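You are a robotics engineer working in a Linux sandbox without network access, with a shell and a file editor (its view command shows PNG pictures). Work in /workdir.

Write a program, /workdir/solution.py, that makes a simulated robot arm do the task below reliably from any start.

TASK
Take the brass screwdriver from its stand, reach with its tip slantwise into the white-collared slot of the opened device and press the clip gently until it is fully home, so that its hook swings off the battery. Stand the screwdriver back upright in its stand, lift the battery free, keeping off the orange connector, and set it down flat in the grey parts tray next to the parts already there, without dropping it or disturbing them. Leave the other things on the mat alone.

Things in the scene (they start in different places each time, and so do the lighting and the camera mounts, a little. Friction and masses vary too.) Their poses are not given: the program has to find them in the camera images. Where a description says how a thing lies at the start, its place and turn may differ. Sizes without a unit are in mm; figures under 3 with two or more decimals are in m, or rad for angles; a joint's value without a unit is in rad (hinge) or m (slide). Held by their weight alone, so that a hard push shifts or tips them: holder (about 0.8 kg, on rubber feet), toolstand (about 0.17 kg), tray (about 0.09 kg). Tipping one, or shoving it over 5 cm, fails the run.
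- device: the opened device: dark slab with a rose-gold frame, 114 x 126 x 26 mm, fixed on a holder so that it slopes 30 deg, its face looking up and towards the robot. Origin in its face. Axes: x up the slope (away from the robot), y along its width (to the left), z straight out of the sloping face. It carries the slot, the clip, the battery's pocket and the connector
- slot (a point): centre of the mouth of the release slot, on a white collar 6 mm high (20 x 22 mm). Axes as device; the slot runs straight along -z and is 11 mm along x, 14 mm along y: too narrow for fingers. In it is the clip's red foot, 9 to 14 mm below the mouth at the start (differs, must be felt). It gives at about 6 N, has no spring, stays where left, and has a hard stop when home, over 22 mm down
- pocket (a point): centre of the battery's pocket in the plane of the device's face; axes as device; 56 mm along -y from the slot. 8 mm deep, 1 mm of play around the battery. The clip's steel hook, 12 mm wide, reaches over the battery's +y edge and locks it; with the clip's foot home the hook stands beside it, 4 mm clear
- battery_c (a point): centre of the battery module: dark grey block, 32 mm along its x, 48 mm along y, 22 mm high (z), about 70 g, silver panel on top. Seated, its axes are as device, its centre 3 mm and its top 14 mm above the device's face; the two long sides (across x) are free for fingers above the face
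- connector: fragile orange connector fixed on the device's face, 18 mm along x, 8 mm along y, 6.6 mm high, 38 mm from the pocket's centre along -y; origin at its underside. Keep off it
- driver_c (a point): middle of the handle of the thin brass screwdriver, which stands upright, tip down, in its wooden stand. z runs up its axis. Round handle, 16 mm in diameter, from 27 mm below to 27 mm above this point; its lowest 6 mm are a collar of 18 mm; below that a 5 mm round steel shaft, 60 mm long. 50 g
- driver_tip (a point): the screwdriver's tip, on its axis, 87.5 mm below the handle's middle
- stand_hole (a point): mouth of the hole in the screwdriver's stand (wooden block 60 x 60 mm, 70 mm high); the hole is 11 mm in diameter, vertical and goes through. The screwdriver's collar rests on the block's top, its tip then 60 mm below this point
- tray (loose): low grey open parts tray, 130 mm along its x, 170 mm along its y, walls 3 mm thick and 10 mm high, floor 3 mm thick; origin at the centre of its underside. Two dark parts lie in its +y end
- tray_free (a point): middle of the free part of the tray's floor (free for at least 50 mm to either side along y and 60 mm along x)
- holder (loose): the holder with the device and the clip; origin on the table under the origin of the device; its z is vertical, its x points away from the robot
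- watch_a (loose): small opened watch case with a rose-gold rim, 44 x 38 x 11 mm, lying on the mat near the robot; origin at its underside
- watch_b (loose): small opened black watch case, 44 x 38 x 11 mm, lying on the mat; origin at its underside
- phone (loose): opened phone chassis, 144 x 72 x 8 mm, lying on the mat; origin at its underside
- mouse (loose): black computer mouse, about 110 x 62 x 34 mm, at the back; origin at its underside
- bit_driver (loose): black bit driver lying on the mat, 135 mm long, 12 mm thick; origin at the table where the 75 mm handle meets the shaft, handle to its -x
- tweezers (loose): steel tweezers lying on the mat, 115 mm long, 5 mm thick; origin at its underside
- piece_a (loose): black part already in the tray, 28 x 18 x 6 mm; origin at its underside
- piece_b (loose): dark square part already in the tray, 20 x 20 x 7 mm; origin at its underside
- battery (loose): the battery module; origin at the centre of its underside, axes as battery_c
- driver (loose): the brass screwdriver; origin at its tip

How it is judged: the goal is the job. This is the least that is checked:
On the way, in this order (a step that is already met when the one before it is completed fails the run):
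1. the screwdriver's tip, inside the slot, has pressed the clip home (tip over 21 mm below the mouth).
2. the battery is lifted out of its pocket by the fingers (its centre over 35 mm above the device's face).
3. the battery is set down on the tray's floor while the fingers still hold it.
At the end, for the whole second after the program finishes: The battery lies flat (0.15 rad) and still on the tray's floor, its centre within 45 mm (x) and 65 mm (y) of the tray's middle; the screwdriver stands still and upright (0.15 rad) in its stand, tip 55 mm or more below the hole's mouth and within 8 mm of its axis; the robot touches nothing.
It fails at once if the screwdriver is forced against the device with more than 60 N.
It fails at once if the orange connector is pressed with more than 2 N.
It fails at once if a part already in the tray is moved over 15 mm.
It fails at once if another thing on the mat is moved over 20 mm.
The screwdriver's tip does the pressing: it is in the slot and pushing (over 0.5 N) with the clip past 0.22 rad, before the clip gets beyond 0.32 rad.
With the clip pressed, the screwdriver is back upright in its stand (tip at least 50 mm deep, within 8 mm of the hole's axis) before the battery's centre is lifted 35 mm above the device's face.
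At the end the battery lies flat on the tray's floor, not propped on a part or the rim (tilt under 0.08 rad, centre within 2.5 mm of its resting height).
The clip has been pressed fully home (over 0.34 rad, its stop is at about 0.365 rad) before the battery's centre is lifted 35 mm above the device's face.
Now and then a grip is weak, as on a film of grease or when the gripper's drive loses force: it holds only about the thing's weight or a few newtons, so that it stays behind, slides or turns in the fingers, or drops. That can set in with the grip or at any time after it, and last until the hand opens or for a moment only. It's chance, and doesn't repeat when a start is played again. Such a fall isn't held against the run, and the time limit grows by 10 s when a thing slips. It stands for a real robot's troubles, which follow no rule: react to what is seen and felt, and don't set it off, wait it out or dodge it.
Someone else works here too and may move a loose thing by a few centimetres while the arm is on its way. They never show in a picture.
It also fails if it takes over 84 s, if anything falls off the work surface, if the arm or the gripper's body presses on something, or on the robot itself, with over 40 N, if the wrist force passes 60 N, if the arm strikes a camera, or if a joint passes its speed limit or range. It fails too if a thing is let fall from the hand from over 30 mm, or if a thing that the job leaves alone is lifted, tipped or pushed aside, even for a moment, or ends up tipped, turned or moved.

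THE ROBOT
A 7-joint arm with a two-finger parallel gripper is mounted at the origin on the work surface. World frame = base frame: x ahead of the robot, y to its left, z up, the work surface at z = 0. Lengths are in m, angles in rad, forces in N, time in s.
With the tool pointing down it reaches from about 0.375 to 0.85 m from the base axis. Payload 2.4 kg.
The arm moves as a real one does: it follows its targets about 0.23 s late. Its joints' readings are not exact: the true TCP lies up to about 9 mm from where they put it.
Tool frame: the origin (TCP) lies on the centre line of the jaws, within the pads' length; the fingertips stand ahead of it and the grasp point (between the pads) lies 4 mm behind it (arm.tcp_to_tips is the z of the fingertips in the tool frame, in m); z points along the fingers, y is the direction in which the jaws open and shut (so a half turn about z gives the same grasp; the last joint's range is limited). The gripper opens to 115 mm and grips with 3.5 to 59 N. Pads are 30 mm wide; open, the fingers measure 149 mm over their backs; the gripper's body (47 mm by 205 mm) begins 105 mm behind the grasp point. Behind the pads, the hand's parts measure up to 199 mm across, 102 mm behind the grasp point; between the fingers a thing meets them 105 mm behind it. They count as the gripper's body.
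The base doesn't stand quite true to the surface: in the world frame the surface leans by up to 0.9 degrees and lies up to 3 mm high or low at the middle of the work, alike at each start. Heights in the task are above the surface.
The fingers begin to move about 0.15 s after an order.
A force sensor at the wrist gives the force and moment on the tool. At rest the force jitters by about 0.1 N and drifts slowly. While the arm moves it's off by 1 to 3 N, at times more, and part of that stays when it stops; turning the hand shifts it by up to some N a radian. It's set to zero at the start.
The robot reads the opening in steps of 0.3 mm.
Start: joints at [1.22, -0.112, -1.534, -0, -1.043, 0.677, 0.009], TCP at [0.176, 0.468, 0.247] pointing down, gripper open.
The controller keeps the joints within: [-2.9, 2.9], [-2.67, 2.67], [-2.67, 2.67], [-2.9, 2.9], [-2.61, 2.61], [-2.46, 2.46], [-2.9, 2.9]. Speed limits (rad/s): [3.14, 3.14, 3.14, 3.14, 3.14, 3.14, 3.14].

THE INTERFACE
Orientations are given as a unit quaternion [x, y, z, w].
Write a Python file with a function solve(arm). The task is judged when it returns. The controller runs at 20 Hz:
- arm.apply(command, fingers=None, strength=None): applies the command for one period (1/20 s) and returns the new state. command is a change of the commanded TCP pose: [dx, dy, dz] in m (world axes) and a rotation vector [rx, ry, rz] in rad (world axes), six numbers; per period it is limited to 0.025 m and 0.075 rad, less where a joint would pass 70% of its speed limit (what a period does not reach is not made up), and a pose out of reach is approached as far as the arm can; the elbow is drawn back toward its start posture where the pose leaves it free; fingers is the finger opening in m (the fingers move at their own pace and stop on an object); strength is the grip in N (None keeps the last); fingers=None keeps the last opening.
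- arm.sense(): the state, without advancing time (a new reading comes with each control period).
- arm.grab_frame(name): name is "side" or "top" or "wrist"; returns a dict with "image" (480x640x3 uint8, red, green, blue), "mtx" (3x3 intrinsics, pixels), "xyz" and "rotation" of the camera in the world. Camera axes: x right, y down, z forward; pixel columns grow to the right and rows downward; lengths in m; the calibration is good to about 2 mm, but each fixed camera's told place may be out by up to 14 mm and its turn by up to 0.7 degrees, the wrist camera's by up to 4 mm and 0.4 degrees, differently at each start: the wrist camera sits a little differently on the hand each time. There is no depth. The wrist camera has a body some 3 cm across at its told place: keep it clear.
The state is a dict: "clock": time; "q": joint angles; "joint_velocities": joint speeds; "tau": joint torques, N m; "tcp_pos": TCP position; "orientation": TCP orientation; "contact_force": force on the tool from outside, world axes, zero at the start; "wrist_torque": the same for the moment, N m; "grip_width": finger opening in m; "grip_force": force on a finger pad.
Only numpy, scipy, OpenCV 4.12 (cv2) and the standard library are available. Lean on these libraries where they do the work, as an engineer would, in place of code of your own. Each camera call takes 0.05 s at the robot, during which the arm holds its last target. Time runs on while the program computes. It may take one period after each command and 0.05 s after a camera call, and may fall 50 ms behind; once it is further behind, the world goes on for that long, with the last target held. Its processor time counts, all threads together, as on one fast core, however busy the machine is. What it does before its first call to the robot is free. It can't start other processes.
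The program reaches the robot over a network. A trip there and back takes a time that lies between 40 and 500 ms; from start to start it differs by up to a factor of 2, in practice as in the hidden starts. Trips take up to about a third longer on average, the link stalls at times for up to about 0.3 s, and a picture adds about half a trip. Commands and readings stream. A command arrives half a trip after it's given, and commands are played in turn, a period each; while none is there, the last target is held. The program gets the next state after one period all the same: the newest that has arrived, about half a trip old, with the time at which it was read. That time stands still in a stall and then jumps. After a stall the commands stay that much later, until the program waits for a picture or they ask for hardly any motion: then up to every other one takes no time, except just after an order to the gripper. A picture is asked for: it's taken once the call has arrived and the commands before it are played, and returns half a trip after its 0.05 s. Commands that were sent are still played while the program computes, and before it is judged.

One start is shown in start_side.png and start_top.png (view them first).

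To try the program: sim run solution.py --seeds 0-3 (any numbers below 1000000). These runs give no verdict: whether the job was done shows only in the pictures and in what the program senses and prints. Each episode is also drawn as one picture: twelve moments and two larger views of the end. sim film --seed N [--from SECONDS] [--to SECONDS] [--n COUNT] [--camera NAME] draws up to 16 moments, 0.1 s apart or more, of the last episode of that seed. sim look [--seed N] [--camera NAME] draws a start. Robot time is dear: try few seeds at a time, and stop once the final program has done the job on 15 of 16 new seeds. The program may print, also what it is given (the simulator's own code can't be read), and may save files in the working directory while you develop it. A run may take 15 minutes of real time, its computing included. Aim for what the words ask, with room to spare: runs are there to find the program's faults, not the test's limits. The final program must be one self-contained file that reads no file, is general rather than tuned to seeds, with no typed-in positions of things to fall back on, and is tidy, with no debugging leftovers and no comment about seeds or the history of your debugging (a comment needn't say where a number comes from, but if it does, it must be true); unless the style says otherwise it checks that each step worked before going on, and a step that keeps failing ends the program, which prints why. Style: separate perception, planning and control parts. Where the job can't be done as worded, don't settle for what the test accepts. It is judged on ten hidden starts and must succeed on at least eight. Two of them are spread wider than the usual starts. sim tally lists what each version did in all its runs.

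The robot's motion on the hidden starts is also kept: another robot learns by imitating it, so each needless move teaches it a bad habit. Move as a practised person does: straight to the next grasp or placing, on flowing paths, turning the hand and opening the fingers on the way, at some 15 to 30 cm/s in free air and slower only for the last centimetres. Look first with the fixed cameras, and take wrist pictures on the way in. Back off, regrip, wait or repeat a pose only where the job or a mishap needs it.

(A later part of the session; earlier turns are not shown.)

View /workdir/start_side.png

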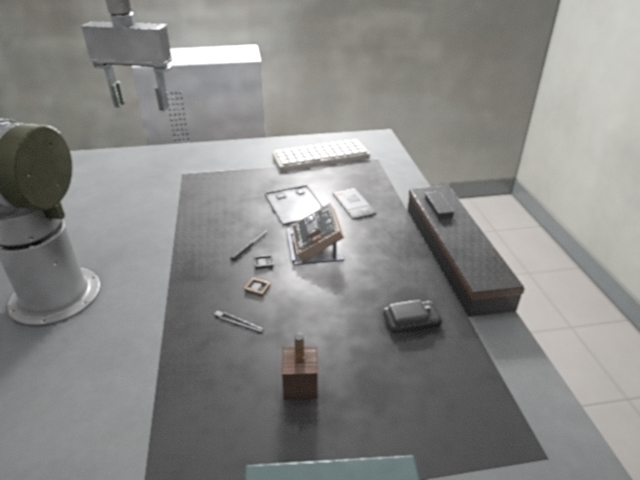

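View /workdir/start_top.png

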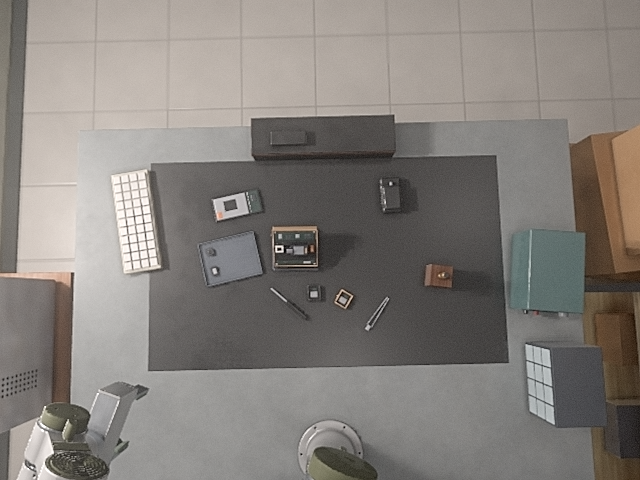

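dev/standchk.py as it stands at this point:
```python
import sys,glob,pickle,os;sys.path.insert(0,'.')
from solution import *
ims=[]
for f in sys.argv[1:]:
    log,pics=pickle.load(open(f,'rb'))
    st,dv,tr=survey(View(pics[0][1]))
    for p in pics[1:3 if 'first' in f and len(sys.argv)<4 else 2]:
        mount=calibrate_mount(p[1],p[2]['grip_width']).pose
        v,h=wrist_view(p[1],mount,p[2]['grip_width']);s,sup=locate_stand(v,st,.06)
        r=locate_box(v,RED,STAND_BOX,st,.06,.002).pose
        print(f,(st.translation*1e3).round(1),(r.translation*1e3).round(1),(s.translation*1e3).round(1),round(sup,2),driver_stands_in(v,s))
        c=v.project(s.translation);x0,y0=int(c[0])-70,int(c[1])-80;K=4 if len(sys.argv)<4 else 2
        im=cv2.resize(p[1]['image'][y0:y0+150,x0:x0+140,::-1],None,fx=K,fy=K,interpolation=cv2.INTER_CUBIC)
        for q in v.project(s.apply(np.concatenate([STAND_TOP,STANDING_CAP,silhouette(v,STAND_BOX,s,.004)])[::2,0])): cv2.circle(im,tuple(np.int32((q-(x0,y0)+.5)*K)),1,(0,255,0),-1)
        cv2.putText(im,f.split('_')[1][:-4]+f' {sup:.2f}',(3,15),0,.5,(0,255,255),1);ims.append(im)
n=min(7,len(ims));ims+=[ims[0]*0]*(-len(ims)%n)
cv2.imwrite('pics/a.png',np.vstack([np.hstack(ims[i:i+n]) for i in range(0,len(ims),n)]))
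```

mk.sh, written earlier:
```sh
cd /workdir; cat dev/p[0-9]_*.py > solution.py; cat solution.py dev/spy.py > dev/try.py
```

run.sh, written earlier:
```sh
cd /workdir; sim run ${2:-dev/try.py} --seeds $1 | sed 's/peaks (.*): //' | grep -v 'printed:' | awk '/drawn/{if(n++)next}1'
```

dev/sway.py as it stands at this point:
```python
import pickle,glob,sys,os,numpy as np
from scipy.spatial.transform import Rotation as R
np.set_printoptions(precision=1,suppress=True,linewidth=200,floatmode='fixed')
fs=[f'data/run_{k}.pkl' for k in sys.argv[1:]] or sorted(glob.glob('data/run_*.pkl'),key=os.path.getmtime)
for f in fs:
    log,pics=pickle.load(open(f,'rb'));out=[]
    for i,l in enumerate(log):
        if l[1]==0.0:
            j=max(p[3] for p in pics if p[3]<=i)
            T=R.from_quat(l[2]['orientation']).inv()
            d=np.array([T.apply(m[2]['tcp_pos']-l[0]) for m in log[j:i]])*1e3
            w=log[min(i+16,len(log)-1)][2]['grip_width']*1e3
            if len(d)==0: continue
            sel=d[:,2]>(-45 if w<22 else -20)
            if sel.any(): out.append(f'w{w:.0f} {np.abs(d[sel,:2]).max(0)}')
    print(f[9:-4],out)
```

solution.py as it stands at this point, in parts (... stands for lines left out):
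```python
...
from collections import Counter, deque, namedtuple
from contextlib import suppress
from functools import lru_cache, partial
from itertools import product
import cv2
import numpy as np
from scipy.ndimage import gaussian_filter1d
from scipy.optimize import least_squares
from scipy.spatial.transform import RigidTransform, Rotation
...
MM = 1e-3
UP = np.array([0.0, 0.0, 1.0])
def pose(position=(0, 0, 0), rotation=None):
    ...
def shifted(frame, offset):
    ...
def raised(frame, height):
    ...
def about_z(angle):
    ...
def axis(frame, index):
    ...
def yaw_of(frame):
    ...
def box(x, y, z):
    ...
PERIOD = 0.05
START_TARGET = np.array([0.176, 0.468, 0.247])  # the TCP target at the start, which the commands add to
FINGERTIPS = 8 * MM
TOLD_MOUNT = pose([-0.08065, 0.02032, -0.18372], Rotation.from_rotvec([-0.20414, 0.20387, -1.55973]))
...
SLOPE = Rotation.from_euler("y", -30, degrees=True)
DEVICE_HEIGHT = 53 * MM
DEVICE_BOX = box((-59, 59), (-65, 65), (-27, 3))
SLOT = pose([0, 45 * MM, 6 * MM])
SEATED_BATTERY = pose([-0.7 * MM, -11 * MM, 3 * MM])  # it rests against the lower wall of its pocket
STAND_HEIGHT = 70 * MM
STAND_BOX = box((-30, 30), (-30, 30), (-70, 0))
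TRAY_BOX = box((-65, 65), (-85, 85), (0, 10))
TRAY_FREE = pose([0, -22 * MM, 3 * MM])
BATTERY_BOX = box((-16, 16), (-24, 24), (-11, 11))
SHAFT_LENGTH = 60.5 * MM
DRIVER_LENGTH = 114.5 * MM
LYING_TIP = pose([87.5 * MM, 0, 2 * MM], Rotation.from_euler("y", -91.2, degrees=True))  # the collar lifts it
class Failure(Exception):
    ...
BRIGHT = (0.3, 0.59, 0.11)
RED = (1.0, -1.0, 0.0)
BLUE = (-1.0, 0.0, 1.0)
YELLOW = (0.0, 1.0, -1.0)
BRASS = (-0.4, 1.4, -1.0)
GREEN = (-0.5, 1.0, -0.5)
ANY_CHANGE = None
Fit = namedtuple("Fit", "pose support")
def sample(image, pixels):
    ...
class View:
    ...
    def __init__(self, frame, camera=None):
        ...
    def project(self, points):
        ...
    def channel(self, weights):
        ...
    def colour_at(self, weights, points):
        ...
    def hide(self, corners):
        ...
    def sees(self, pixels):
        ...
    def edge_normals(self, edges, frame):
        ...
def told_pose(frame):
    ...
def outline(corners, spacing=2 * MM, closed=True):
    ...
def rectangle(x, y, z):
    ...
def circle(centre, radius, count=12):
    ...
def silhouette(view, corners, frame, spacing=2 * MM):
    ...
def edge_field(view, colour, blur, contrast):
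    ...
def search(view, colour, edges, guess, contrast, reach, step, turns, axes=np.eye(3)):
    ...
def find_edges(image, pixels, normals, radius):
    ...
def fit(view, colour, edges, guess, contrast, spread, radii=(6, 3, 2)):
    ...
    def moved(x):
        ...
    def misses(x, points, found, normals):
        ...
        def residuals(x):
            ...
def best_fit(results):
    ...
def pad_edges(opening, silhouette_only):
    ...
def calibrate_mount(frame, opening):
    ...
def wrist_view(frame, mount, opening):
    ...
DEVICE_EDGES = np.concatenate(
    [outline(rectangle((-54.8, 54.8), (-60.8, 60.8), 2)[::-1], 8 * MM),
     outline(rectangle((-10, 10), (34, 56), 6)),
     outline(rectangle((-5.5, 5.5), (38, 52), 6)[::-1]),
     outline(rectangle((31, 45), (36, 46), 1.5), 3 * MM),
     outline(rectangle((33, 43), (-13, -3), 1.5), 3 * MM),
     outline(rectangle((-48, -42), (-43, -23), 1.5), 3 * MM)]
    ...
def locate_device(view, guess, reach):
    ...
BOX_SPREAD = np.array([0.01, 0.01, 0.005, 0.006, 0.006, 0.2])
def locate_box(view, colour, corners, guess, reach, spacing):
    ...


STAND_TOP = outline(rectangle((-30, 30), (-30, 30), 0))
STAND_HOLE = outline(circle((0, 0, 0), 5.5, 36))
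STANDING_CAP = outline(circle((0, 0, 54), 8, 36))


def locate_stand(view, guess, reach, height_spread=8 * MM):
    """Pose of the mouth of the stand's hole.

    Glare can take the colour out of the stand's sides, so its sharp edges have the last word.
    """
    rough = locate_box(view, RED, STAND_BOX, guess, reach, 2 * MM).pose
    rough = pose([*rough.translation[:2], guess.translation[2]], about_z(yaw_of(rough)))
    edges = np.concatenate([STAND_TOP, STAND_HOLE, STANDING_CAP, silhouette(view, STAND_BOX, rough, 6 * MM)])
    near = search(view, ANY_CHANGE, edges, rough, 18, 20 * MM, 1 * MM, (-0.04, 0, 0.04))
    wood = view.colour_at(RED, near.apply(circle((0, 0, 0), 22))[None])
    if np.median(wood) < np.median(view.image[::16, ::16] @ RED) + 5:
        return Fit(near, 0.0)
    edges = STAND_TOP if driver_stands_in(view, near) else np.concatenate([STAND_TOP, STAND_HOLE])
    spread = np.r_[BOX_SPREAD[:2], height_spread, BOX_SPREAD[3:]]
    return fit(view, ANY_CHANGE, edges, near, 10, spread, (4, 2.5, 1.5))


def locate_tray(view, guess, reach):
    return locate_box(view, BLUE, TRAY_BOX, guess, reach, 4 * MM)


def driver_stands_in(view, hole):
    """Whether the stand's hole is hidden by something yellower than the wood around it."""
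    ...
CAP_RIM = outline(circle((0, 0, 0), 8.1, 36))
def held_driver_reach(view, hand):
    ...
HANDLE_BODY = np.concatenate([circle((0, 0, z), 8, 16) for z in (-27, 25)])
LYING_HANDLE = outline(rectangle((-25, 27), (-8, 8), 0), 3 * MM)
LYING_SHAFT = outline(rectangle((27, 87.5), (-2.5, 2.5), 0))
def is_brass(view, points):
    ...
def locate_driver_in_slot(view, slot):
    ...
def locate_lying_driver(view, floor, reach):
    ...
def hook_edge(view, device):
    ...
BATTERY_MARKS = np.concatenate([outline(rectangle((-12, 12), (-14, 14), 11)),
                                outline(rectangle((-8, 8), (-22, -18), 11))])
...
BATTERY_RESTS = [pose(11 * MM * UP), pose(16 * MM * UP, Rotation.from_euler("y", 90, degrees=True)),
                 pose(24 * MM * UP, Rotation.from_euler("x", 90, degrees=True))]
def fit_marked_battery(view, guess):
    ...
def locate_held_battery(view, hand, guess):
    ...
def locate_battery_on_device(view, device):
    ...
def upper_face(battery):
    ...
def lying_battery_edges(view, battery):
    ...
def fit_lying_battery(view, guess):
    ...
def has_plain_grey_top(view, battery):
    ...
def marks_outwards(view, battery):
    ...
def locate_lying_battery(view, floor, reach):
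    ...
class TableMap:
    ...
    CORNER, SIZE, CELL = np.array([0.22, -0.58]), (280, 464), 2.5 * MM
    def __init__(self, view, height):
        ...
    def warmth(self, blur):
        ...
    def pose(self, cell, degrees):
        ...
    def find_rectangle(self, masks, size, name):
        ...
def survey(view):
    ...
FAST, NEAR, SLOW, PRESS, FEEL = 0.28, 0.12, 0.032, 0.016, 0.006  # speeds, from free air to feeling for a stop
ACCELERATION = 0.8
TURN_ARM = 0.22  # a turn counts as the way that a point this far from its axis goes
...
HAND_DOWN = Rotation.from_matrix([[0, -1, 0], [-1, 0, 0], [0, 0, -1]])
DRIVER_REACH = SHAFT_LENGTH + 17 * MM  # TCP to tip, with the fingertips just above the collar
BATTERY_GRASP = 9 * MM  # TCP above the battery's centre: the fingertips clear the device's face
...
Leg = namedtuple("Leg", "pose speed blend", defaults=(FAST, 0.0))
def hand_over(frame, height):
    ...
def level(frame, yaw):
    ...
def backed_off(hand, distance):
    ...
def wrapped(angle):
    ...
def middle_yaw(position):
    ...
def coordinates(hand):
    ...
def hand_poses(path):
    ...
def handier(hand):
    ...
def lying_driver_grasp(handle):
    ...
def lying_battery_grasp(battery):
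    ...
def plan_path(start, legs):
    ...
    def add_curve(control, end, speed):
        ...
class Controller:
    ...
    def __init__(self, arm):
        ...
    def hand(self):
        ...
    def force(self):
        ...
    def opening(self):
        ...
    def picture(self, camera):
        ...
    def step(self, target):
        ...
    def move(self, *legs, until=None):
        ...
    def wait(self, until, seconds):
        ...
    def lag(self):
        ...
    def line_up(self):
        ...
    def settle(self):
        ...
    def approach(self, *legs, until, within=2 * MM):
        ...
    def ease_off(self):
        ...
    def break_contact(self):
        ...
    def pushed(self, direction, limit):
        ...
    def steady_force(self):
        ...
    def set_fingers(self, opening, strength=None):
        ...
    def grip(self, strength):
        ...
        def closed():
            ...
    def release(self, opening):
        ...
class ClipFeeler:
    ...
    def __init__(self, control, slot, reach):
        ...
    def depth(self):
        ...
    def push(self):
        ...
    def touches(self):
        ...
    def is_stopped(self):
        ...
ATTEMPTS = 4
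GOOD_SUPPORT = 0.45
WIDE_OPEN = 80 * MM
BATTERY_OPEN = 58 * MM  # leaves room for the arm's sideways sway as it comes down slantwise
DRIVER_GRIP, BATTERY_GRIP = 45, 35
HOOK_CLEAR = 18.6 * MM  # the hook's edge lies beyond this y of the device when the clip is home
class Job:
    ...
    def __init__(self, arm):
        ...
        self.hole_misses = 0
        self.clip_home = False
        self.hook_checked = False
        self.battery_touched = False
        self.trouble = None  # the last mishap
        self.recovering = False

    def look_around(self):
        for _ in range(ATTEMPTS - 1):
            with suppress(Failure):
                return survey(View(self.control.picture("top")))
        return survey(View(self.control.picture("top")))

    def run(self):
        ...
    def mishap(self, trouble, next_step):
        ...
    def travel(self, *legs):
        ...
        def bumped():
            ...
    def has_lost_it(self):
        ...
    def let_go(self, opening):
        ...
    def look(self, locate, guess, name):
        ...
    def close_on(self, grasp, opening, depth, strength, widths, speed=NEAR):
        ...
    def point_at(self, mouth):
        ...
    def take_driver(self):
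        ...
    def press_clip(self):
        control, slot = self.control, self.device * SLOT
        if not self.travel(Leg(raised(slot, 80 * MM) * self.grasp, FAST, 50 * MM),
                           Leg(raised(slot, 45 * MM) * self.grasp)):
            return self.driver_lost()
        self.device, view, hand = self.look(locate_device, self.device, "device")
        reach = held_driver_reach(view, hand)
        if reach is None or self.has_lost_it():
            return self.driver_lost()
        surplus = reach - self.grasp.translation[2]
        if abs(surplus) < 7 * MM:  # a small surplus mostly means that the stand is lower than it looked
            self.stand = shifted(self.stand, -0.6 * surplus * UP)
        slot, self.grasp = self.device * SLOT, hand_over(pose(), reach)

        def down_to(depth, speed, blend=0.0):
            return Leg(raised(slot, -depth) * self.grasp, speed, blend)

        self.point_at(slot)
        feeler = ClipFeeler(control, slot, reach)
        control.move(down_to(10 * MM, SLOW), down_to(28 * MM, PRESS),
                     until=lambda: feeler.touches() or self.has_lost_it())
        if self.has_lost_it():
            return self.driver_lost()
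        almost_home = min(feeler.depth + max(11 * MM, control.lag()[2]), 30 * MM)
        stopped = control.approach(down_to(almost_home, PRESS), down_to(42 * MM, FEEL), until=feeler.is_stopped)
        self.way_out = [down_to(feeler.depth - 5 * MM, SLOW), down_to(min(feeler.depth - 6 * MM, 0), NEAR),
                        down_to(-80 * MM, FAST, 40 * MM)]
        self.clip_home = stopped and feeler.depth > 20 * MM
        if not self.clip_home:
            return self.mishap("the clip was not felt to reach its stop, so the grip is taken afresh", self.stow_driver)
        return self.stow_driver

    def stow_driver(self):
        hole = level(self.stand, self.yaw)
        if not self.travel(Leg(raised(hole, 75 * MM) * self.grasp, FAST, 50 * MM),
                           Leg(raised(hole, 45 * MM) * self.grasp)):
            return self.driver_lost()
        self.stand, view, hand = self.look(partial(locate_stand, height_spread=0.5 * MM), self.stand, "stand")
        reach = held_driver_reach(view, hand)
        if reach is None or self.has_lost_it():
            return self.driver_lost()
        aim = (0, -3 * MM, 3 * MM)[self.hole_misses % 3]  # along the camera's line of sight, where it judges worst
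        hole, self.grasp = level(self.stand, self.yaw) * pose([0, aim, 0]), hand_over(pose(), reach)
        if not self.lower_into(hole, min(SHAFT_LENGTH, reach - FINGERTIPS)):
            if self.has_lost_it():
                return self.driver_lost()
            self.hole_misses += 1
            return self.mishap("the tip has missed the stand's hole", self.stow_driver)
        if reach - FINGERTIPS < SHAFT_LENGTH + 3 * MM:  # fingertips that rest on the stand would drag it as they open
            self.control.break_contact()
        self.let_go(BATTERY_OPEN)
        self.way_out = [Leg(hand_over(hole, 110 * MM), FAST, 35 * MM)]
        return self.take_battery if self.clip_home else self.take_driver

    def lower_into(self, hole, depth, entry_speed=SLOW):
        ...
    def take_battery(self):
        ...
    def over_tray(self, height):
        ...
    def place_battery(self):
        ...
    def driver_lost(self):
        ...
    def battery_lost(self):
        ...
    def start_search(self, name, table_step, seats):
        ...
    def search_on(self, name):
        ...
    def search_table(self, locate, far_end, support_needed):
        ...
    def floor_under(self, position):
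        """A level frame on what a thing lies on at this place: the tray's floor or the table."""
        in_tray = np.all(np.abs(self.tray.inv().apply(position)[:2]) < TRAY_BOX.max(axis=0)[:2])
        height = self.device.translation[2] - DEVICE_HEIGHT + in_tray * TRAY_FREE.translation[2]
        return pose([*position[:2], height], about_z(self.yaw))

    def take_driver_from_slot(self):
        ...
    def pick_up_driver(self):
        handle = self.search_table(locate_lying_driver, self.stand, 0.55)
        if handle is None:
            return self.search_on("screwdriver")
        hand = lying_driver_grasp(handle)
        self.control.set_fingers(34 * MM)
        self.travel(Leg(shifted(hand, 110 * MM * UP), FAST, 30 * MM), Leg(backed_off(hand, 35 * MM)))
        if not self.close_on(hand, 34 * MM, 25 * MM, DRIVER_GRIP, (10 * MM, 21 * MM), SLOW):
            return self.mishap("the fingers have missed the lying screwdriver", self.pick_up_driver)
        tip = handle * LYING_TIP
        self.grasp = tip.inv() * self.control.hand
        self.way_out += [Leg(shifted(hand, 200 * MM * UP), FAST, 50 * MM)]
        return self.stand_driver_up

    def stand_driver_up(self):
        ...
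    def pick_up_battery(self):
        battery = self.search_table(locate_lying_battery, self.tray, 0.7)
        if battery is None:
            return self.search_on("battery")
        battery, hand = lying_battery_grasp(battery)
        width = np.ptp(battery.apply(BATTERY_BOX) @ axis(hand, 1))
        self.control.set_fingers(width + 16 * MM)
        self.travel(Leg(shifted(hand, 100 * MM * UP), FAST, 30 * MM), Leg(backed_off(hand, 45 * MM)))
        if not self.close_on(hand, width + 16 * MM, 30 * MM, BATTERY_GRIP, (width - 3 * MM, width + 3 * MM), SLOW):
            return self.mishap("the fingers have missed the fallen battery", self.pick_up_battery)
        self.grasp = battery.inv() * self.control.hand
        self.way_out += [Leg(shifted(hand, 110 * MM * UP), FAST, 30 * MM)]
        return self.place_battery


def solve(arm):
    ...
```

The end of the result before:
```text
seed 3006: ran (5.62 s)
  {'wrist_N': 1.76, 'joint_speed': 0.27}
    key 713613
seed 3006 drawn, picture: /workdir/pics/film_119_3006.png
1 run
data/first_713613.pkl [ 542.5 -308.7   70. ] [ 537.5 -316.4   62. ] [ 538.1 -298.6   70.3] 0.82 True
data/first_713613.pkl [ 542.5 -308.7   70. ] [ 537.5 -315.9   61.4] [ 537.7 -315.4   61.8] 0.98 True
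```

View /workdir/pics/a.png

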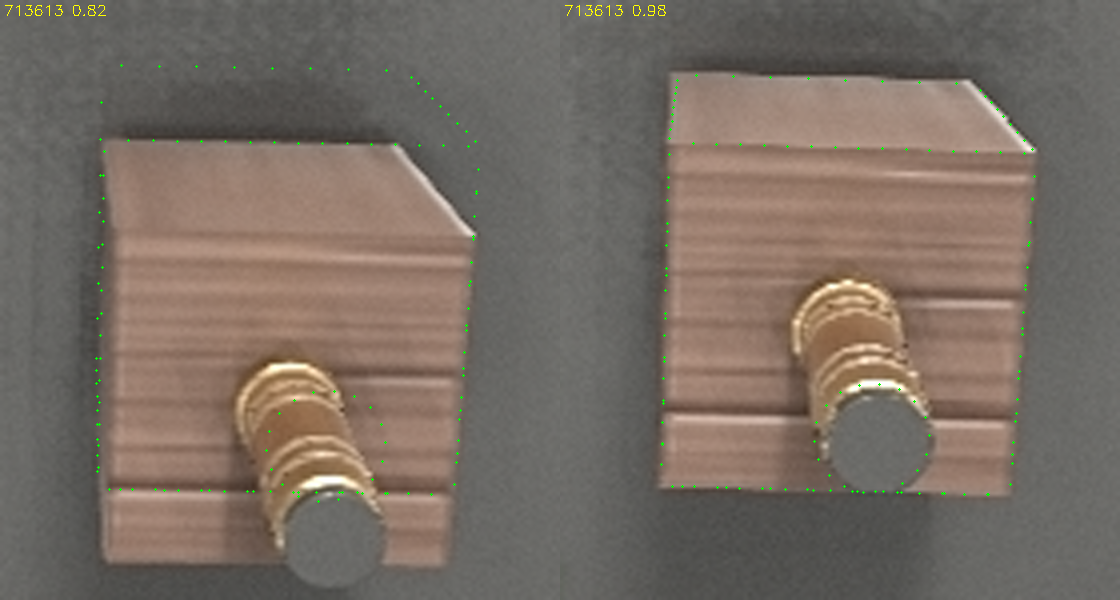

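```bash
cd /workdir && cp solution.py dev/old_sol.py && python3 - <<'E'
f='dev/p2_things.py';s=open(f).read()
a=s[s.index("def locate_stand("):s.index("def locate_tray(")]
b='''def fit_stand(view, guess, reach, height_spread):
    """Pose of the stand from its sharp edges.

    Lines in the wood's grain can pass for the top's edges, so the support also counts
    the block's outline and the screwdriver's cap or the empty hole.
    """
    edges = np.concatenate([STAND_TOP, STAND_HOLE, STANDING_CAP, silhouette(view, STAND_BOX, guess, 4 * MM)])
    near = search(view, ANY_CHANGE, edges, guess, 18, reach, 1 * MM, (-0.04, 0, 0.04))
    wood = view.colour_at(RED, near.apply(circle((0, 0, 0), 22))[None])
    if np.median(wood) < np.median(view.image[::16, ::16] @ RED) + 5:
        return Fit(near, 0.0)
    occupied = driver_stands_in(view, near)
    edges = STAND_TOP if occupied else np.concatenate([STAND_TOP, STAND_HOLE])
    spread = np.r_[BOX_SPREAD[:2], height_spread, BOX_SPREAD[3:]]
    found, support = fit(view, ANY_CHANGE, edges, near, 10, spread, (4, 2.5, 1.5))
    play = np.array([1 * MM] * 3 + [0.006] * 3)
    others = [fit(view, ANY_CHANGE, part, found, 10, play, (2.5,)).support
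              for part in (silhouette(view, STAND_BOX, found, 4 * MM), STANDING_CAP if occupied else STAND_HOLE)]
    return Fit(found, np.mean([support, *others]))


def locate_stand(view, guess, reach, height_spread=8 * MM):
    """Pose of the mouth of the stand's hole.

    Its colour mostly gives the right place, but glare can take the colour out of its sides.
    So its edges are sought both close to that place and further around it.
    """
    rough = locate_box(view, RED, STAND_BOX, guess, reach, 2 * MM).pose
    rise = np.clip((rough.translation - guess.translation)[2], -2 * height_spread, 2 * height_spread)
    start = pose([*rough.translation[:2], guess.translation[2]], about_z(yaw_of(rough)))
    return best_fit([fit_stand(view, raised(start, rise), 5 * MM, height_spread),
                     fit_stand(view, start, 20 * MM, height_spread)])


'''
open(f,'w').write(s.replace(a,b))
E
sh dev/mk.sh
cat > dev/standbench.py <<'E'
import sys,glob,pickle,os,time;sys.path[:0]=['.','dev']
from solution import *
import solution as S, old_sol as O
from multiprocessing import Pool
def work(f):
    rng=np.random.default_rng(0);out=[]
    log,pics=pickle.load(open(f,'rb'));st=survey(View(pics[0][1]))[0]
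    mount=calibrate_mount(pics[1][1],pics[1][2]['grip_width']).pose;z=None
    for i,p in enumerate(pics[1:4],1):
        v,h=wrist_view(p[1],mount,p[2]['grip_width'])
        if np.linalg.norm((h.translation-st.translation)[:2])>.05 or axis(h,2)[2]>-.98: continue
        first=p[2]['grip_width']>.05;hs=.008 if first else .0005
        g0=pose([*st.translation[:2],.063 if first else z],st.rotation);res=[]
        for k in range(8):
            g=pose(g0.translation+rng.uniform(-1,1,3)*(.035,.035,.012 if first else .003),about_z(rng.uniform(-.15,.15))*g0.rotation)
            edge_field.cache_clear();t=time.process_time();a=S.locate_stand(v,g,.06,hs);t=time.process_time()-t
            b=O.locate_stand(v,g,.06,hs);res.append((*a.pose.translation*1e3,a.support,*b.pose.translation*1e3,t))
        r=np.array(res);ref=r[r[:,3].argmax(),:3]
        if first:z=ref[2]/1e3
        e=np.linalg.norm(r[:,:2]-ref[:2],axis=1);eo=np.linalg.norm(r[:,4:6]-ref[:2],axis=1)
        out.append((f,i,e,eo,r[:,3],r[:,7].mean(),np.ptp(r[:,2]) if first else 0))
    return out
if __name__=='__main__':
    R=sum(Pool().map(work,sorted(glob.glob('data/run_*.pkl')+glob.glob('data/first_*.pkl'))),[])
    for f,i,e,eo,s,t,dz in R:
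        if e.max()>2.5 or eo.max()>2.5 or s.min()<.6 or dz>5: print(f,i,'new',e.round(0),s.round(2),'old',eo.round(0),'dz',round(dz,1))
    E=np.concatenate([r[2] for r in R]);EO=np.concatenate([r[3] for r in R]);s=np.concatenate([r[4] for r in R])
    print(len(R),'pics',len(E),'fits; >4mm new',(E>4).sum(),'old',(EO>4).sum(),'support of good',np.percentile(s[E<4],(0,5,50)).round(2),'ms',np.mean([r[5] for r in R])*1e3)
E
python3 dev/standbench.py
```

```text
numpy/linalg/_linalg.py:2431: RuntimeWarning: invalid value encountered in det
  r = _umath_linalg.det(a, signature=signature)
multiprocessing.pool.RemoteTraceback: 
"""
Traceback (most recent call last):
  File "/workdir/dev/standbench.py", line 13, in work
    g0=pose([*st.translation[:2],.063 if first else z],st.rotation);res=[]
  File "/workdir/solution.py", line 28, in pose
    return RigidTransform.from_components(position, Rotation.identity() if rotation is None else rotation)
           ~~~~~~~~~~~~~~~~~~~~~~~~~~~~~~^^^^^^^^^^^^^^^^^^^^^^^^^^^^^^^^^^^^^^^^^^^^^^^^^^^^^^^^^^^^^^^^^
  File "scipy/spatial/transform/_rigid_transform.pyx", line 821, in scipy.spatial.transform._rigid_transform.RigidTransform.from_components
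  File "scipy/spatial/transform/_rigid_transform.pyx", line 1553, in scipy.spatial.transform._rigid_transform.RigidTransform.__mul__
  File "scipy/spatial/transform/_rigid_transform.pyx", line 512, in scipy.spatial.transform._rigid_transform.RigidTransform.__init__
  File "scipy/spatial/transform/_rotation.pyx", line 1159, in scipy.spatial.transform._rotation.Rotation.from_matrix
numpy.linalg.LinAlgError: SVD did not converge
"""

The above exception was the direct cause of the following exception:

Traceback (most recent call last):
  File "/workdir/dev/standbench.py", line 24, in <module>
    R=sum(Pool().map(work,sorted(glob.glob('data/run_*.pkl')+glob.glob('data/first_*.pkl'))),[])
          ~~~~~~~~~~^^^^^^^^^^^^^^^^^^^^^^^^^^^^^^^^^^^^^^^^^^^^^^^^^^^^^^^^^^^^^^^^^^^^^^^^
numpy.linalg.LinAlgError: SVD did not converge
```

```bash
cd /workdir && sed -i 's/)\[:2\])>.05 or/)[:2])>.09 or/' dev/standbench.py && python3 dev/standbench.py 2>&1 | tail -30
```

```text
data/first_713613.pkl 1 new [0. 3. 3. 3. 3. 3. 0. 3.] [0.84 0.77 0.77 0.77 0.77 0.77 0.83 0.74] old [ 0.  3. 17.  3.  1.  3.  2.  3.] dz 5.2
data/run_114529.pkl 1 new [0. 0. 0. 0. 0. 0. 0. 0.] [0.73 0.74 0.75 0.74 0.75 0.74 0.75 0.74] old [3. 0. 0. 0. 5. 0. 0. 0.] dz 1.0
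data/run_129278.pkl 1 new [0. 0. 0. 0. 0. 0. 0. 0.] [0.85 0.85 0.84 0.84 0.84 0.84 0.79 0.84] old [0. 0. 0. 0. 0. 0. 3. 0.] dz 0.5
data/run_16754.pkl 1 new [0. 0. 0. 0. 0. 0. 0. 0.] [0.73 0.77 0.76 0.76 0.77 0.76 0.77 0.79] old [9. 0. 0. 0. 0. 0. 0. 0.] dz 0.4
data/run_308376.pkl 1 new [5. 0. 0. 0. 0. 0. 0. 0.] [0.6  0.62 0.65 0.63 0.62 0.63 0.63 0.62] old [5. 0. 1. 0. 7. 0. 0. 0.] dz 10.4
data/run_328111.pkl 1 new [0. 1. 1. 1. 0. 2. 2. 2.] [0.81 0.75 0.79 0.79 0.75 0.8  0.7  0.76] old [0. 1. 1. 2. 0. 2. 2. 2.] dz 5.1
data/run_539370.pkl 1 new [0. 0. 0. 0. 0. 0. 0. 0.] [0.91 0.91 0.91 0.91 0.91 0.91 0.91 0.91] old [4. 0. 0. 0. 0. 0. 0. 0.] dz 0.1
data/run_560246.pkl 1 new [0. 0. 0. 0. 0. 0. 0. 0.] [0.85 0.83 0.83 0.85 0.86 0.85 0.86 0.86] old [0. 0. 3. 3. 0. 3. 3. 0.] dz 0.6
data/run_58852.pkl 1 new [2. 0. 0. 2. 2. 0. 0. 0.] [0.73 0.77 0.77 0.73 0.72 0.77 0.73 0.77] old [2. 0. 0. 0. 2. 0. 1. 0.] dz 8.3
data/run_643536.pkl 1 new [0. 0. 0. 0. 1. 0. 0. 0.] [0.81 0.8  0.81 0.81 0.69 0.8  0.8  0.79] old [2. 3. 3. 3. 2. 2. 3. 3.] dz 2.3
data/run_68459.pkl 1 new [0. 0. 0. 0. 0. 0. 0. 0.] [0.71 0.72 0.72 0.72 0.7  0.72 0.72 0.72] old [8. 0. 0. 0. 8. 0. 0. 0.] dz 0.1
data/run_943449.pkl 1 new [0. 0. 0. 0. 0. 0. 0. 0.] [0.8  0.8  0.8  0.81 0.8  0.81 0.79 0.81] old [4. 0. 0. 0. 0. 0. 0. 0.] dz 0.4
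data/run_981433.pkl 1 new [5. 5. 0. 5. 5. 5. 0. 5.] [0.72 0.72 0.78 0.72 0.71 0.71 0.77 0.71] old [5. 5. 0. 5. 5. 0. 0. 5.] dz 9.0
data/run_999496.pkl 1 new [4. 2. 2. 2. 0. 2. 2. 2.] [0.66 0.66 0.69 0.67 0.71 0.66 0.61 0.67] old [4. 2. 2. 2. 1. 2. 2. 2.] dz 13.1
data/run_f114529.pkl 1 new [0. 0. 0. 0. 0. 0. 0. 0.] [0.73 0.74 0.75 0.74 0.75 0.74 0.75 0.74] old [3. 0. 0. 0. 5. 0. 0. 0.] dz 1.0
data/run_f58852.pkl 1 new [2. 0. 0. 2. 2. 0. 0. 0.] [0.73 0.77 0.77 0.73 0.72 0.77 0.73 0.77] old [2. 0. 0. 0. 2. 0. 1. 0.] dz 8.3
data/run_f656809.pkl 2 new [0. 0. 0. 0. 0. 0. 0. 0.] [0.8  0.8  0.8  0.81 0.8  0.82 0.82 0.83] old [0. 2. 0. 0. 3. 0. 0. 2.] dz 1.2
72 pics 576 fits; >4mm new 8 old 15 support of good [0.61 0.71 0.8 ] ms 322.917693765625
```

```bash
cd /workdir && python3 - <<'E'
f='dev/p2_things.py';s=open(f).read()
a=s[s.index("def fit_stand("):s.index("def locate_tray(")]
b='''def fit_stand(view, guess, height_spread):
    """Refine the stand's pose on its sharp edges.

    Lines in the wood's grain can pass for the top's edges, so the block's outline is fitted first,
    and the support also counts the screwdriver's cap or the empty hole.
    """
    wood = view.colour_at(RED, guess.apply(circle((0, 0, 0), 22))[None])
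    if np.median(wood) < np.median(view.image[::16, ::16] @ RED) + 5:
        return Fit(guess, 0.0)
    occupied = driver_stands_in(view, guess)
    spread = np.r_[BOX_SPREAD[:2], height_spread, BOX_SPREAD[3:]]
    block = fit(view, ANY_CHANGE, silhouette(view, STAND_BOX, guess), guess, 10, spread, (4, 2))
    edges = STAND_TOP if occupied else np.concatenate([STAND_TOP, STAND_HOLE])
    top = fit(view, ANY_CHANGE, edges, block.pose, 10, spread / 4, (1.5,))
    play = np.array([1 * MM] * 3 + [0.006] * 3)
    middle = fit(view, ANY_CHANGE, STANDING_CAP if occupied else STAND_HOLE, top.pose, 10, play, (2.5,))
    return Fit(top.pose, np.mean([block.support, top.support, middle.support]))


def locate_stand(view, guess, reach, height_spread=8 * MM):
    """Pose of the mouth of the stand's hole.

    Its colour mostly gives the right place, but glare can take the colour out of its sides,
    so the best place for its edges nearby is tried as well.
    """
    rough = locate_box(view, RED, STAND_BOX, guess, reach, 2 * MM).pose
    rise = np.clip((rough.translation - guess.translation)[2], -2 * height_spread, 2 * height_spread)
    rough = pose([*rough.translation[:2], guess.translation[2]], about_z(yaw_of(rough)))
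    edges = np.concatenate([STAND_TOP, STAND_HOLE, STANDING_CAP, silhouette(view, STAND_BOX, rough, 4 * MM)])
    near = search(view, ANY_CHANGE, edges[::2], rough, 18, 20 * MM, 1 * MM, (-0.04, 0, 0.04))
    return best_fit(fit_stand(view, start, height_spread) for start in (raised(rough, rise), near))


'''
open(f,'w').write(s.replace(a,b))
E
sh dev/mk.sh; sed -i 's/if e.max()>2.5 or eo.max()>2.5 or/if e.max()>1.5 or/; s/dz>5/dz>3.5/' dev/standbench.py; OMP_NUM_THREADS=1 OPENBLAS_NUM_THREADS=1 python3 dev/standbench.py 2>&1 | tail -30
```

```text
data/run_308376.pkl 1 new [0. 0. 2. 0. 0. 0. 0. 0.] [0.62 0.62 0.62 0.64 0.62 0.66 0.66 0.61] old [5. 0. 1. 0. 6. 0. 0. 0.] dz 3.4
data/run_643536.pkl 3 new [0. 1. 0. 1. 1. 0. 1. 2.] [0.78 0.76 0.78 0.77 0.75 0.77 0.76 0.76] old [1. 1. 1. 2. 1. 2. 2. 2.] dz 0
data/run_656809.pkl 1 new [2. 0. 0. 0. 0. 0. 0. 0.] [0.74 0.8  0.82 0.79 0.77 0.8  0.81 0.81] old [1. 1. 1. 1. 1. 1. 1. 1.] dz 3.4
data/run_787427.pkl 1 new [2. 0. 0. 0. 3. 0. 0. 0.] [0.6  0.79 0.82 0.85 0.64 0.83 0.84 0.8 ] old [0. 0. 0. 0. 0. 0. 0. 0.] dz 5.1
data/run_981433.pkl 1 new [4. 2. 1. 1. 2. 1. 0. 1.] [0.6  0.61 0.63 0.61 0.62 0.59 0.74 0.62] old [5. 5. 0. 5. 5. 0. 0. 5.] dz 7.6
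data/run_f656809.pkl 1 new [2. 0. 0. 0. 0. 0. 0. 0.] [0.74 0.8  0.82 0.79 0.77 0.8  0.81 0.81] old [1. 1. 1. 1. 1. 1. 1. 1.] dz 3.4
data/run_f656809.pkl 2 new [0. 3. 0. 0. 0. 0. 0. 0.] [0.84 0.83 0.83 0.82 0.85 0.82 0.81 0.82] old [1. 3. 1. 1. 4. 1. 1. 0.] dz 6.7
data/run_f787427.pkl 1 new [3. 0. 0. 0. 3. 0. 0. 0.] [0.63 0.85 0.85 0.85 0.65 0.87 0.84 0.87] old [1. 0. 0. 0. 0. 0. 0. 0.] dz 5.2
72 pics 576 fits; >4mm new 1 old 14 support of good [0.59 0.66 0.81] ms 88.9745149253473
```

```bash
cd /workdir && cat > dev/standbias.py <<'E'
import sys,glob,pickle,os,time;sys.path[:0]=['.','dev']
from solution import *
import old_sol as O
R=[]
for f in sorted(glob.glob('data/run_[0-9]*.pkl')):
    log,pics=pickle.load(open(f,'rb'))
    if len(pics)!=7: continue
    st=survey(View(pics[0][1]))[0];mount=calibrate_mount(pics[1][1],pics[1][2]['grip_width']).pose
    V=[wrist_view(p[1],mount,p[2]['grip_width']) for p in pics[1:4]]
    a=locate_stand(V[0][0],st,.06).pose;b=O.locate_stand(V[0][0],st,.06).pose
    rel=[l for l in log[pics[3][3]:] if l[1]][0][2]['tcp_pos'];z=rel[2]-held_driver_reach(*V[2])+SHAFT_LENGTH
    g=pose([*a.translation[:2],z],a.rotation)
    a2=locate_stand(V[2][0],g,.06,.0005).pose;b2=O.locate_stand(V[2][0],g,.06,.0005).pose
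    R.append(np.r_[a.translation[2]-z,b.translation[2]-z,(a.translation-b.translation)[:2],a2.translation-b2.translation]*1e3);print(f[9:-4],R[-1].round(1))
print(np.mean(R,0).round(1),np.std(R,0).round(1))
E
python3 dev/standbias.py; python3 dev/standchk.py data/first_*.pkl data/run_[0-9]*.pkl >/dev/null
```

View /workdir/pics/a.png

```text
114529 [-0.2 -0.5  0.1  0.4 -0.   0.   0.2]
129278 [-4.7 -4.   0.1 -0.  -0.  -0.  -0.3]
142537 [-1.  -1.   0.  -0.   0.   0.  -0.5]
16754 [ 2.8  5.2 -0.1 -0.8  0.1 -0.1 -0.5]
308376 [10.4  6.3 -0.8  2.2  0.  -0.8  2.5]
328111 [ 1.2  3.7  0.9 -0.8  0.  -0.  -0.3]
51230 [ 0.6  1.2  0.2 -0.1 -0.2  0.2  0.9]
539370 [-0.1  0.5  0.  -0.2  0.1  0.   0.4]
560246 [-3.7  1.2  1.1 -2.5  0.1 -0.4 -0.9]
58852 [ 0.5  0.1  0.   0.1 -1.  -0.1 -1.7]
643536 [-7.2 -2.8  0.7 -2.2 -0.1 -0.2 -0.7]
665924 [ 2.6  2.4  0.   0.1  0.5  0.9 -0.1]
68459 [ 6.6  6.3 -0.1  0.7  0.   0.1  0.8]
707958 [ 0.6  0.4 -0.   0.1  0.  -0.1 -0.2]
752542 [ 2.6  2.4  0.   0.1 -0.   0.1  0.8]
753500 [-0.9  0.2  0.3 -0.4  0.  -0.  -0.2]
755071 [ 3.7  2.5 -0.6  0.5 -0.3  0.2  1. ]
787427 [-4.9 -5.  -0.   0.   0.1 -0.   0.1]
797199 [ 0.4  0.3 -0.  -0.   0.  -0.1 -0.6]
838134 [-0.9 -0.9  0.   0.1  0.  -0.1 -0.4]
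862526 [ 0.   0.1 -0.   0.2  0.   0.2  0.8]
932073 [-0.  -0.2 -0.2  1.3 -0.1 -0.8 -0.9]
943449 [ 1.9  3.   0.4 -0.5  0.3 -0.2 -0.8]
981433 [ 0.4  2.  -0.3 -1.   0.  -0.  -0.3]
999496 [ 2.5  4.   0.1 -0.5 -0.   0.1  0.3]
[ 0.5  1.1  0.1 -0.1 -0.  -0.  -0. ] [3.5 2.8 0.4 0.9 0.2 0.3 0.8]
```

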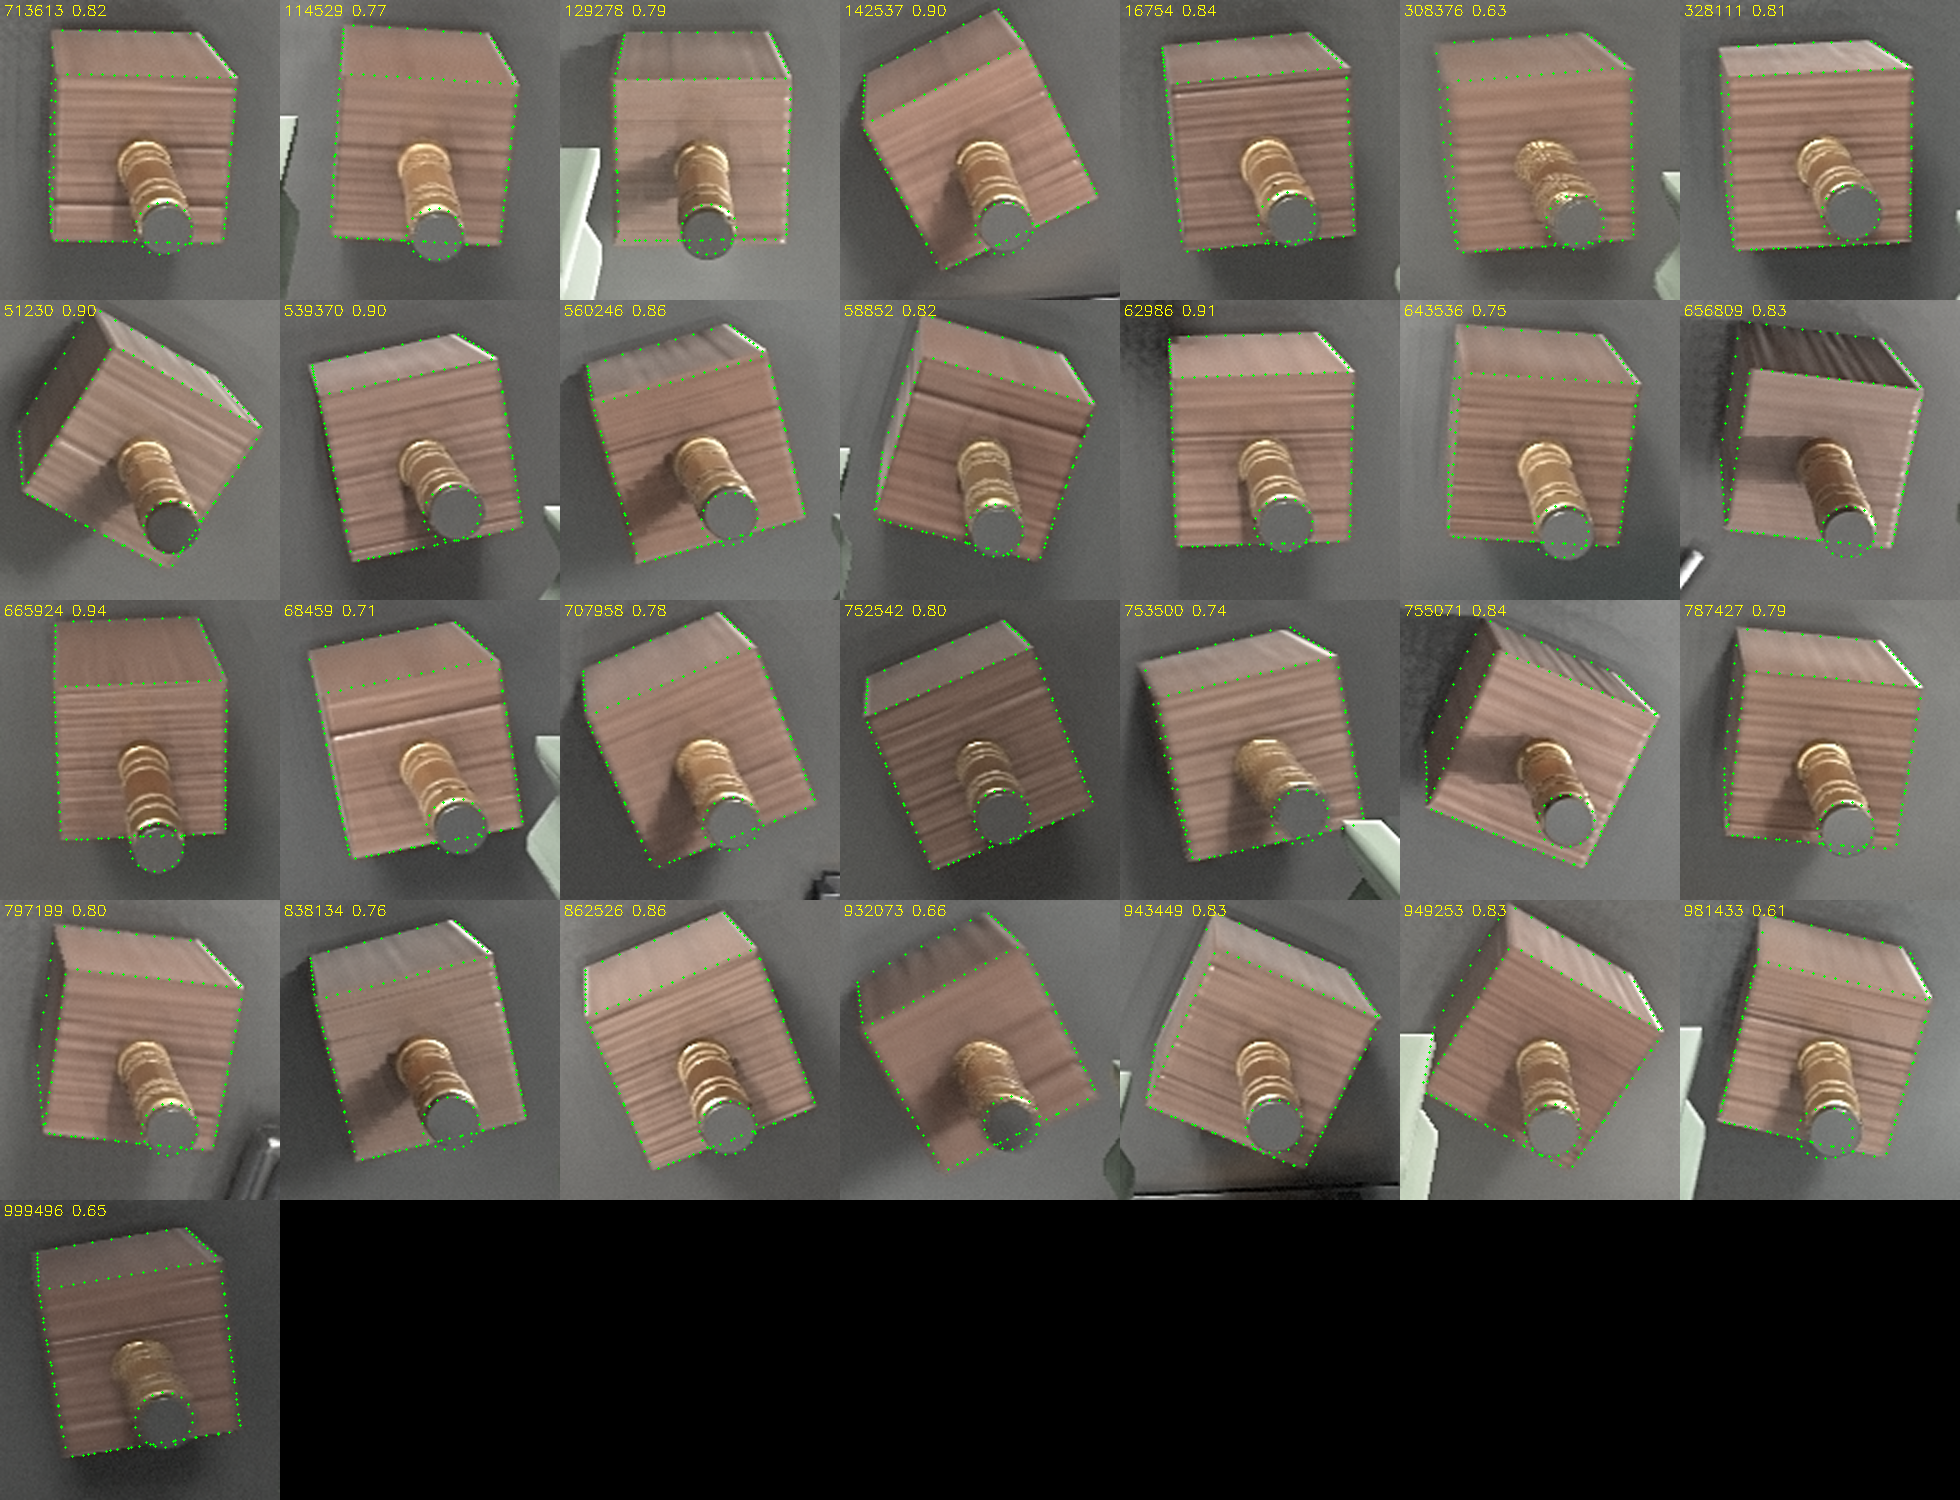

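```bash
cd /workdir && python3 - <<'E'
import sys,glob,pickle,os,time;sys.path[:0]=['.','dev']
from solution import *
R=[]
for f in sorted(glob.glob('data/run_[0-9]*.pkl')):
    log,pics=pickle.load(open(f,'rb'))
    if len(pics)!=7: continue
    st,dv,_=survey(View(pics[0][1]));mount=calibrate_mount(pics[1][1],pics[1][2]['grip_width']).pose
    V=[wrist_view(p[1],mount,p[2]['grip_width']) for p in pics[1:4]]
    a=locate_stand(V[0][0],st,.06).pose.translation[2];d=locate_device(V[1][0],dv,.06).pose.translation[2]+.017
    rel=[l for l in log[pics[3][3]:] if l[1]][0][2]['tcp_pos'];z=rel[2]-held_driver_reach(*V[2])+SHAFT_LENGTH
    g=[l for l in log if l[1]==0][0][0][2]-held_driver_reach(*V[1])+SHAFT_LENGTH
    old=a+.6*(g-a) if abs(g-a)<.007 else a
    lag=np.linalg.norm((V[0][1].translation-log[pics[1][3]-1][0])[:2])
    R.append(np.r_[z,lag,a-z,g-z,d-z,old-z,np.median([a,g,d])-z]*1e3);print(f[9:-4],R[-1].round(1))
print('z lag fit reach device old median');print(np.mean(R,0).round(1),np.std(R,0).round(1),np.abs(R).max(0).round(1))
E
```

```text
114529 [64.8 26.8 -0.2 -4.5  0.  -2.8 -0.2]
129278 [60.8 25.9 -4.7  0.7  1.2 -1.5  0.7]
142537 [66.3 23.7 -1.  -4.7  1.8 -3.2 -1. ]
16754 [62.2 24.2  2.8 -0.6  2.2  0.8  2.2]
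308376 [57.6 23.  10.4  0.4  5.2 10.4  5.2]
328111 [63.8 23.6  1.2 -3.6  0.5 -1.7  0.5]
51230 [64.1 22.6  0.6 -1.9 -2.2 -0.9 -1.9]
539370 [65.1 23.2 -0.1 -3.4  0.6 -2.1 -0.1]
560246 [63.8 23.8 -3.7 -4.8  0.3 -4.3 -3.7]
58852 [65.1 26.   0.5  0.1 -2.5  0.2  0.1]
643536 [69.5 26.9 -7.2 -8.1 -4.3 -7.8 -7.2]
665924 [61.6 26.6  2.6 -1.   4.3  0.5  2.6]
68459 [62.5 24.   6.6  0.8  1.4  3.1  1.4]
707958 [63.9 24.3  0.6 -3.5  1.4 -1.8  0.6]
752542 [62.7 23.6  2.6  0.6  6.6  1.4  2.6]
753500 [67.3 22.9 -0.9 -3.8  0.9 -2.6 -0.9]
755071 [62.4 22.6  3.7  0.2  0.1  1.6  0.2]
787427 [67.5 24.6 -4.9 -6.7 -2.4 -5.9 -4.9]
797199 [61.1 25.7  0.4  0.3  1.8  0.3  0.4]
838134 [63.1 23.4 -0.9 -4.8 -0.3 -3.2 -0.9]
862526 [62.6 26.9  0.  -1.   2.2 -0.6  0. ]
932073 [62.6 24.5 -0.  -5.6  3.4 -3.4 -0. ]
943449 [61.1 24.   1.9 -0.9  1.6  0.2  1.6]
981433 [62.  26.9  0.4  0.3  2.7  0.4  0.4]
999496 [63.7 23.3  2.5  0.8  2.7  1.5  2.5]
z lag fit reach device old median
[63.5 24.5  0.5 -2.2  1.2 -0.9  0. ] [2.4 1.5 3.5 2.6 2.4 3.4 2.5] [69.5 26.9 10.4  8.1  6.6 10.4  7.2]
```

```bash
cd /workdir && python3 - <<'E'
def sub(f,*pairs):
    s=open(f).read()
    for a,b in pairs:
        assert s.count(a)==1,a
        s=s.replace(a,b)
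    open(f,'w').write(s)
sub('dev/p5_job.py',("""        surplus = reach - self.grasp.translation[2]
        if abs(surplus) < 7 * MM:  # a small surplus mostly means that the stand is lower than it looked
            self.stand = shifted(self.stand, -0.6 * surplus * UP)
""","""        self.correct_stand_height(reach)
"""),
("    def stow_driver(self):",'''    def correct_stand_height(self, reach):
        """Take the middle one of the heights told by the stand's picture, the screwdriver's reach and the table."""
        by_reach = self.grasp.translation[2] - reach
        by_table = self.table_height + STAND_HEIGHT - self.stand.translation[2]
        self.stand = shifted(self.stand, np.median([0, by_reach, by_table]) * UP)

    def stow_driver(self):'''),
("    def look_around(self):",'''    @property
    def table_height(self):
        return self.device.translation[2] - DEVICE_HEIGHT

    def look_around(self):'''),
("height = self.device.translation[2] - DEVICE_HEIGHT + in_tray","height = self.table_height + in_tray"),
("Leg(backed_off(hand, 35 * MM)))","Leg(backed_off(hand, 35 * MM), NEAR / 2))"),
("Leg(backed_off(hand, 45 * MM)))","Leg(backed_off(hand, 45 * MM), NEAR / 2))"))
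E
sh dev/mk.sh; awk 'length>120' solution.py; sh dev/run.sh 2006,3006
```

```text
seed 2006: ran (29.92 s, 0.28 s of it while the program computed)
  {'wrist_N': 16.65, 'joint_speed': 0.29}
    Done: the screwdriver is in its stand and the battery lies in the tray.
    key 981433
    mount s0.74 | stand[533.1 -278.1 61.4 -19.8 s0.62] | device[643.0 36.2 47.6 -4.7 s0.99] | L=78.8 | PRESS True 17.5..30.6 F5.8/10.2 | stand[530.7 -275.6 61.1 -20.2 s0.77] | L=79.3 | touch 5.3 early | device[643.9 37.8 46.4 -5.0 s1.00] | hook=19.8 | tray[462.8 258.7 -4.7 -19.7 s0.82] | held[ 0.2  1.9 -1.8][-0.6  0.8 -0.2] s0.89 | touch 16.3 early
seed 3006: ran (28.8 s, 0.17 s of it while the program computed)
  {'wrist_N': 16.02, 'joint_speed': 0.27}
    Done: the screwdriver is in its stand and the battery lies in the tray.
    key 713613
    mount s0.79 | stand[537.3 -315.2 63.6 -7.9 s0.82] | device[684.2 30.5 46.1 -5.3 s0.99] | L=79.7 | PRESS True 13.3..28.1 F6.5/9.9 | stand[534.9 -313.7 62.8 -7.7 s0.83] | L=79.8 | touch 5.5 early | device[686.7 31.4 45.1 -6.1 s0.97] | hook=19.8 | tray[592.4 252.7 -6.6 -19.9 s0.92] | held[ 0.1  1.6 -1.9][-1.2  0.1 -0.2] s0.89 | touch 16.7 early
seed 2006 drawn, picture: /workdir/pics/film_121_2006.png
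2 run
```

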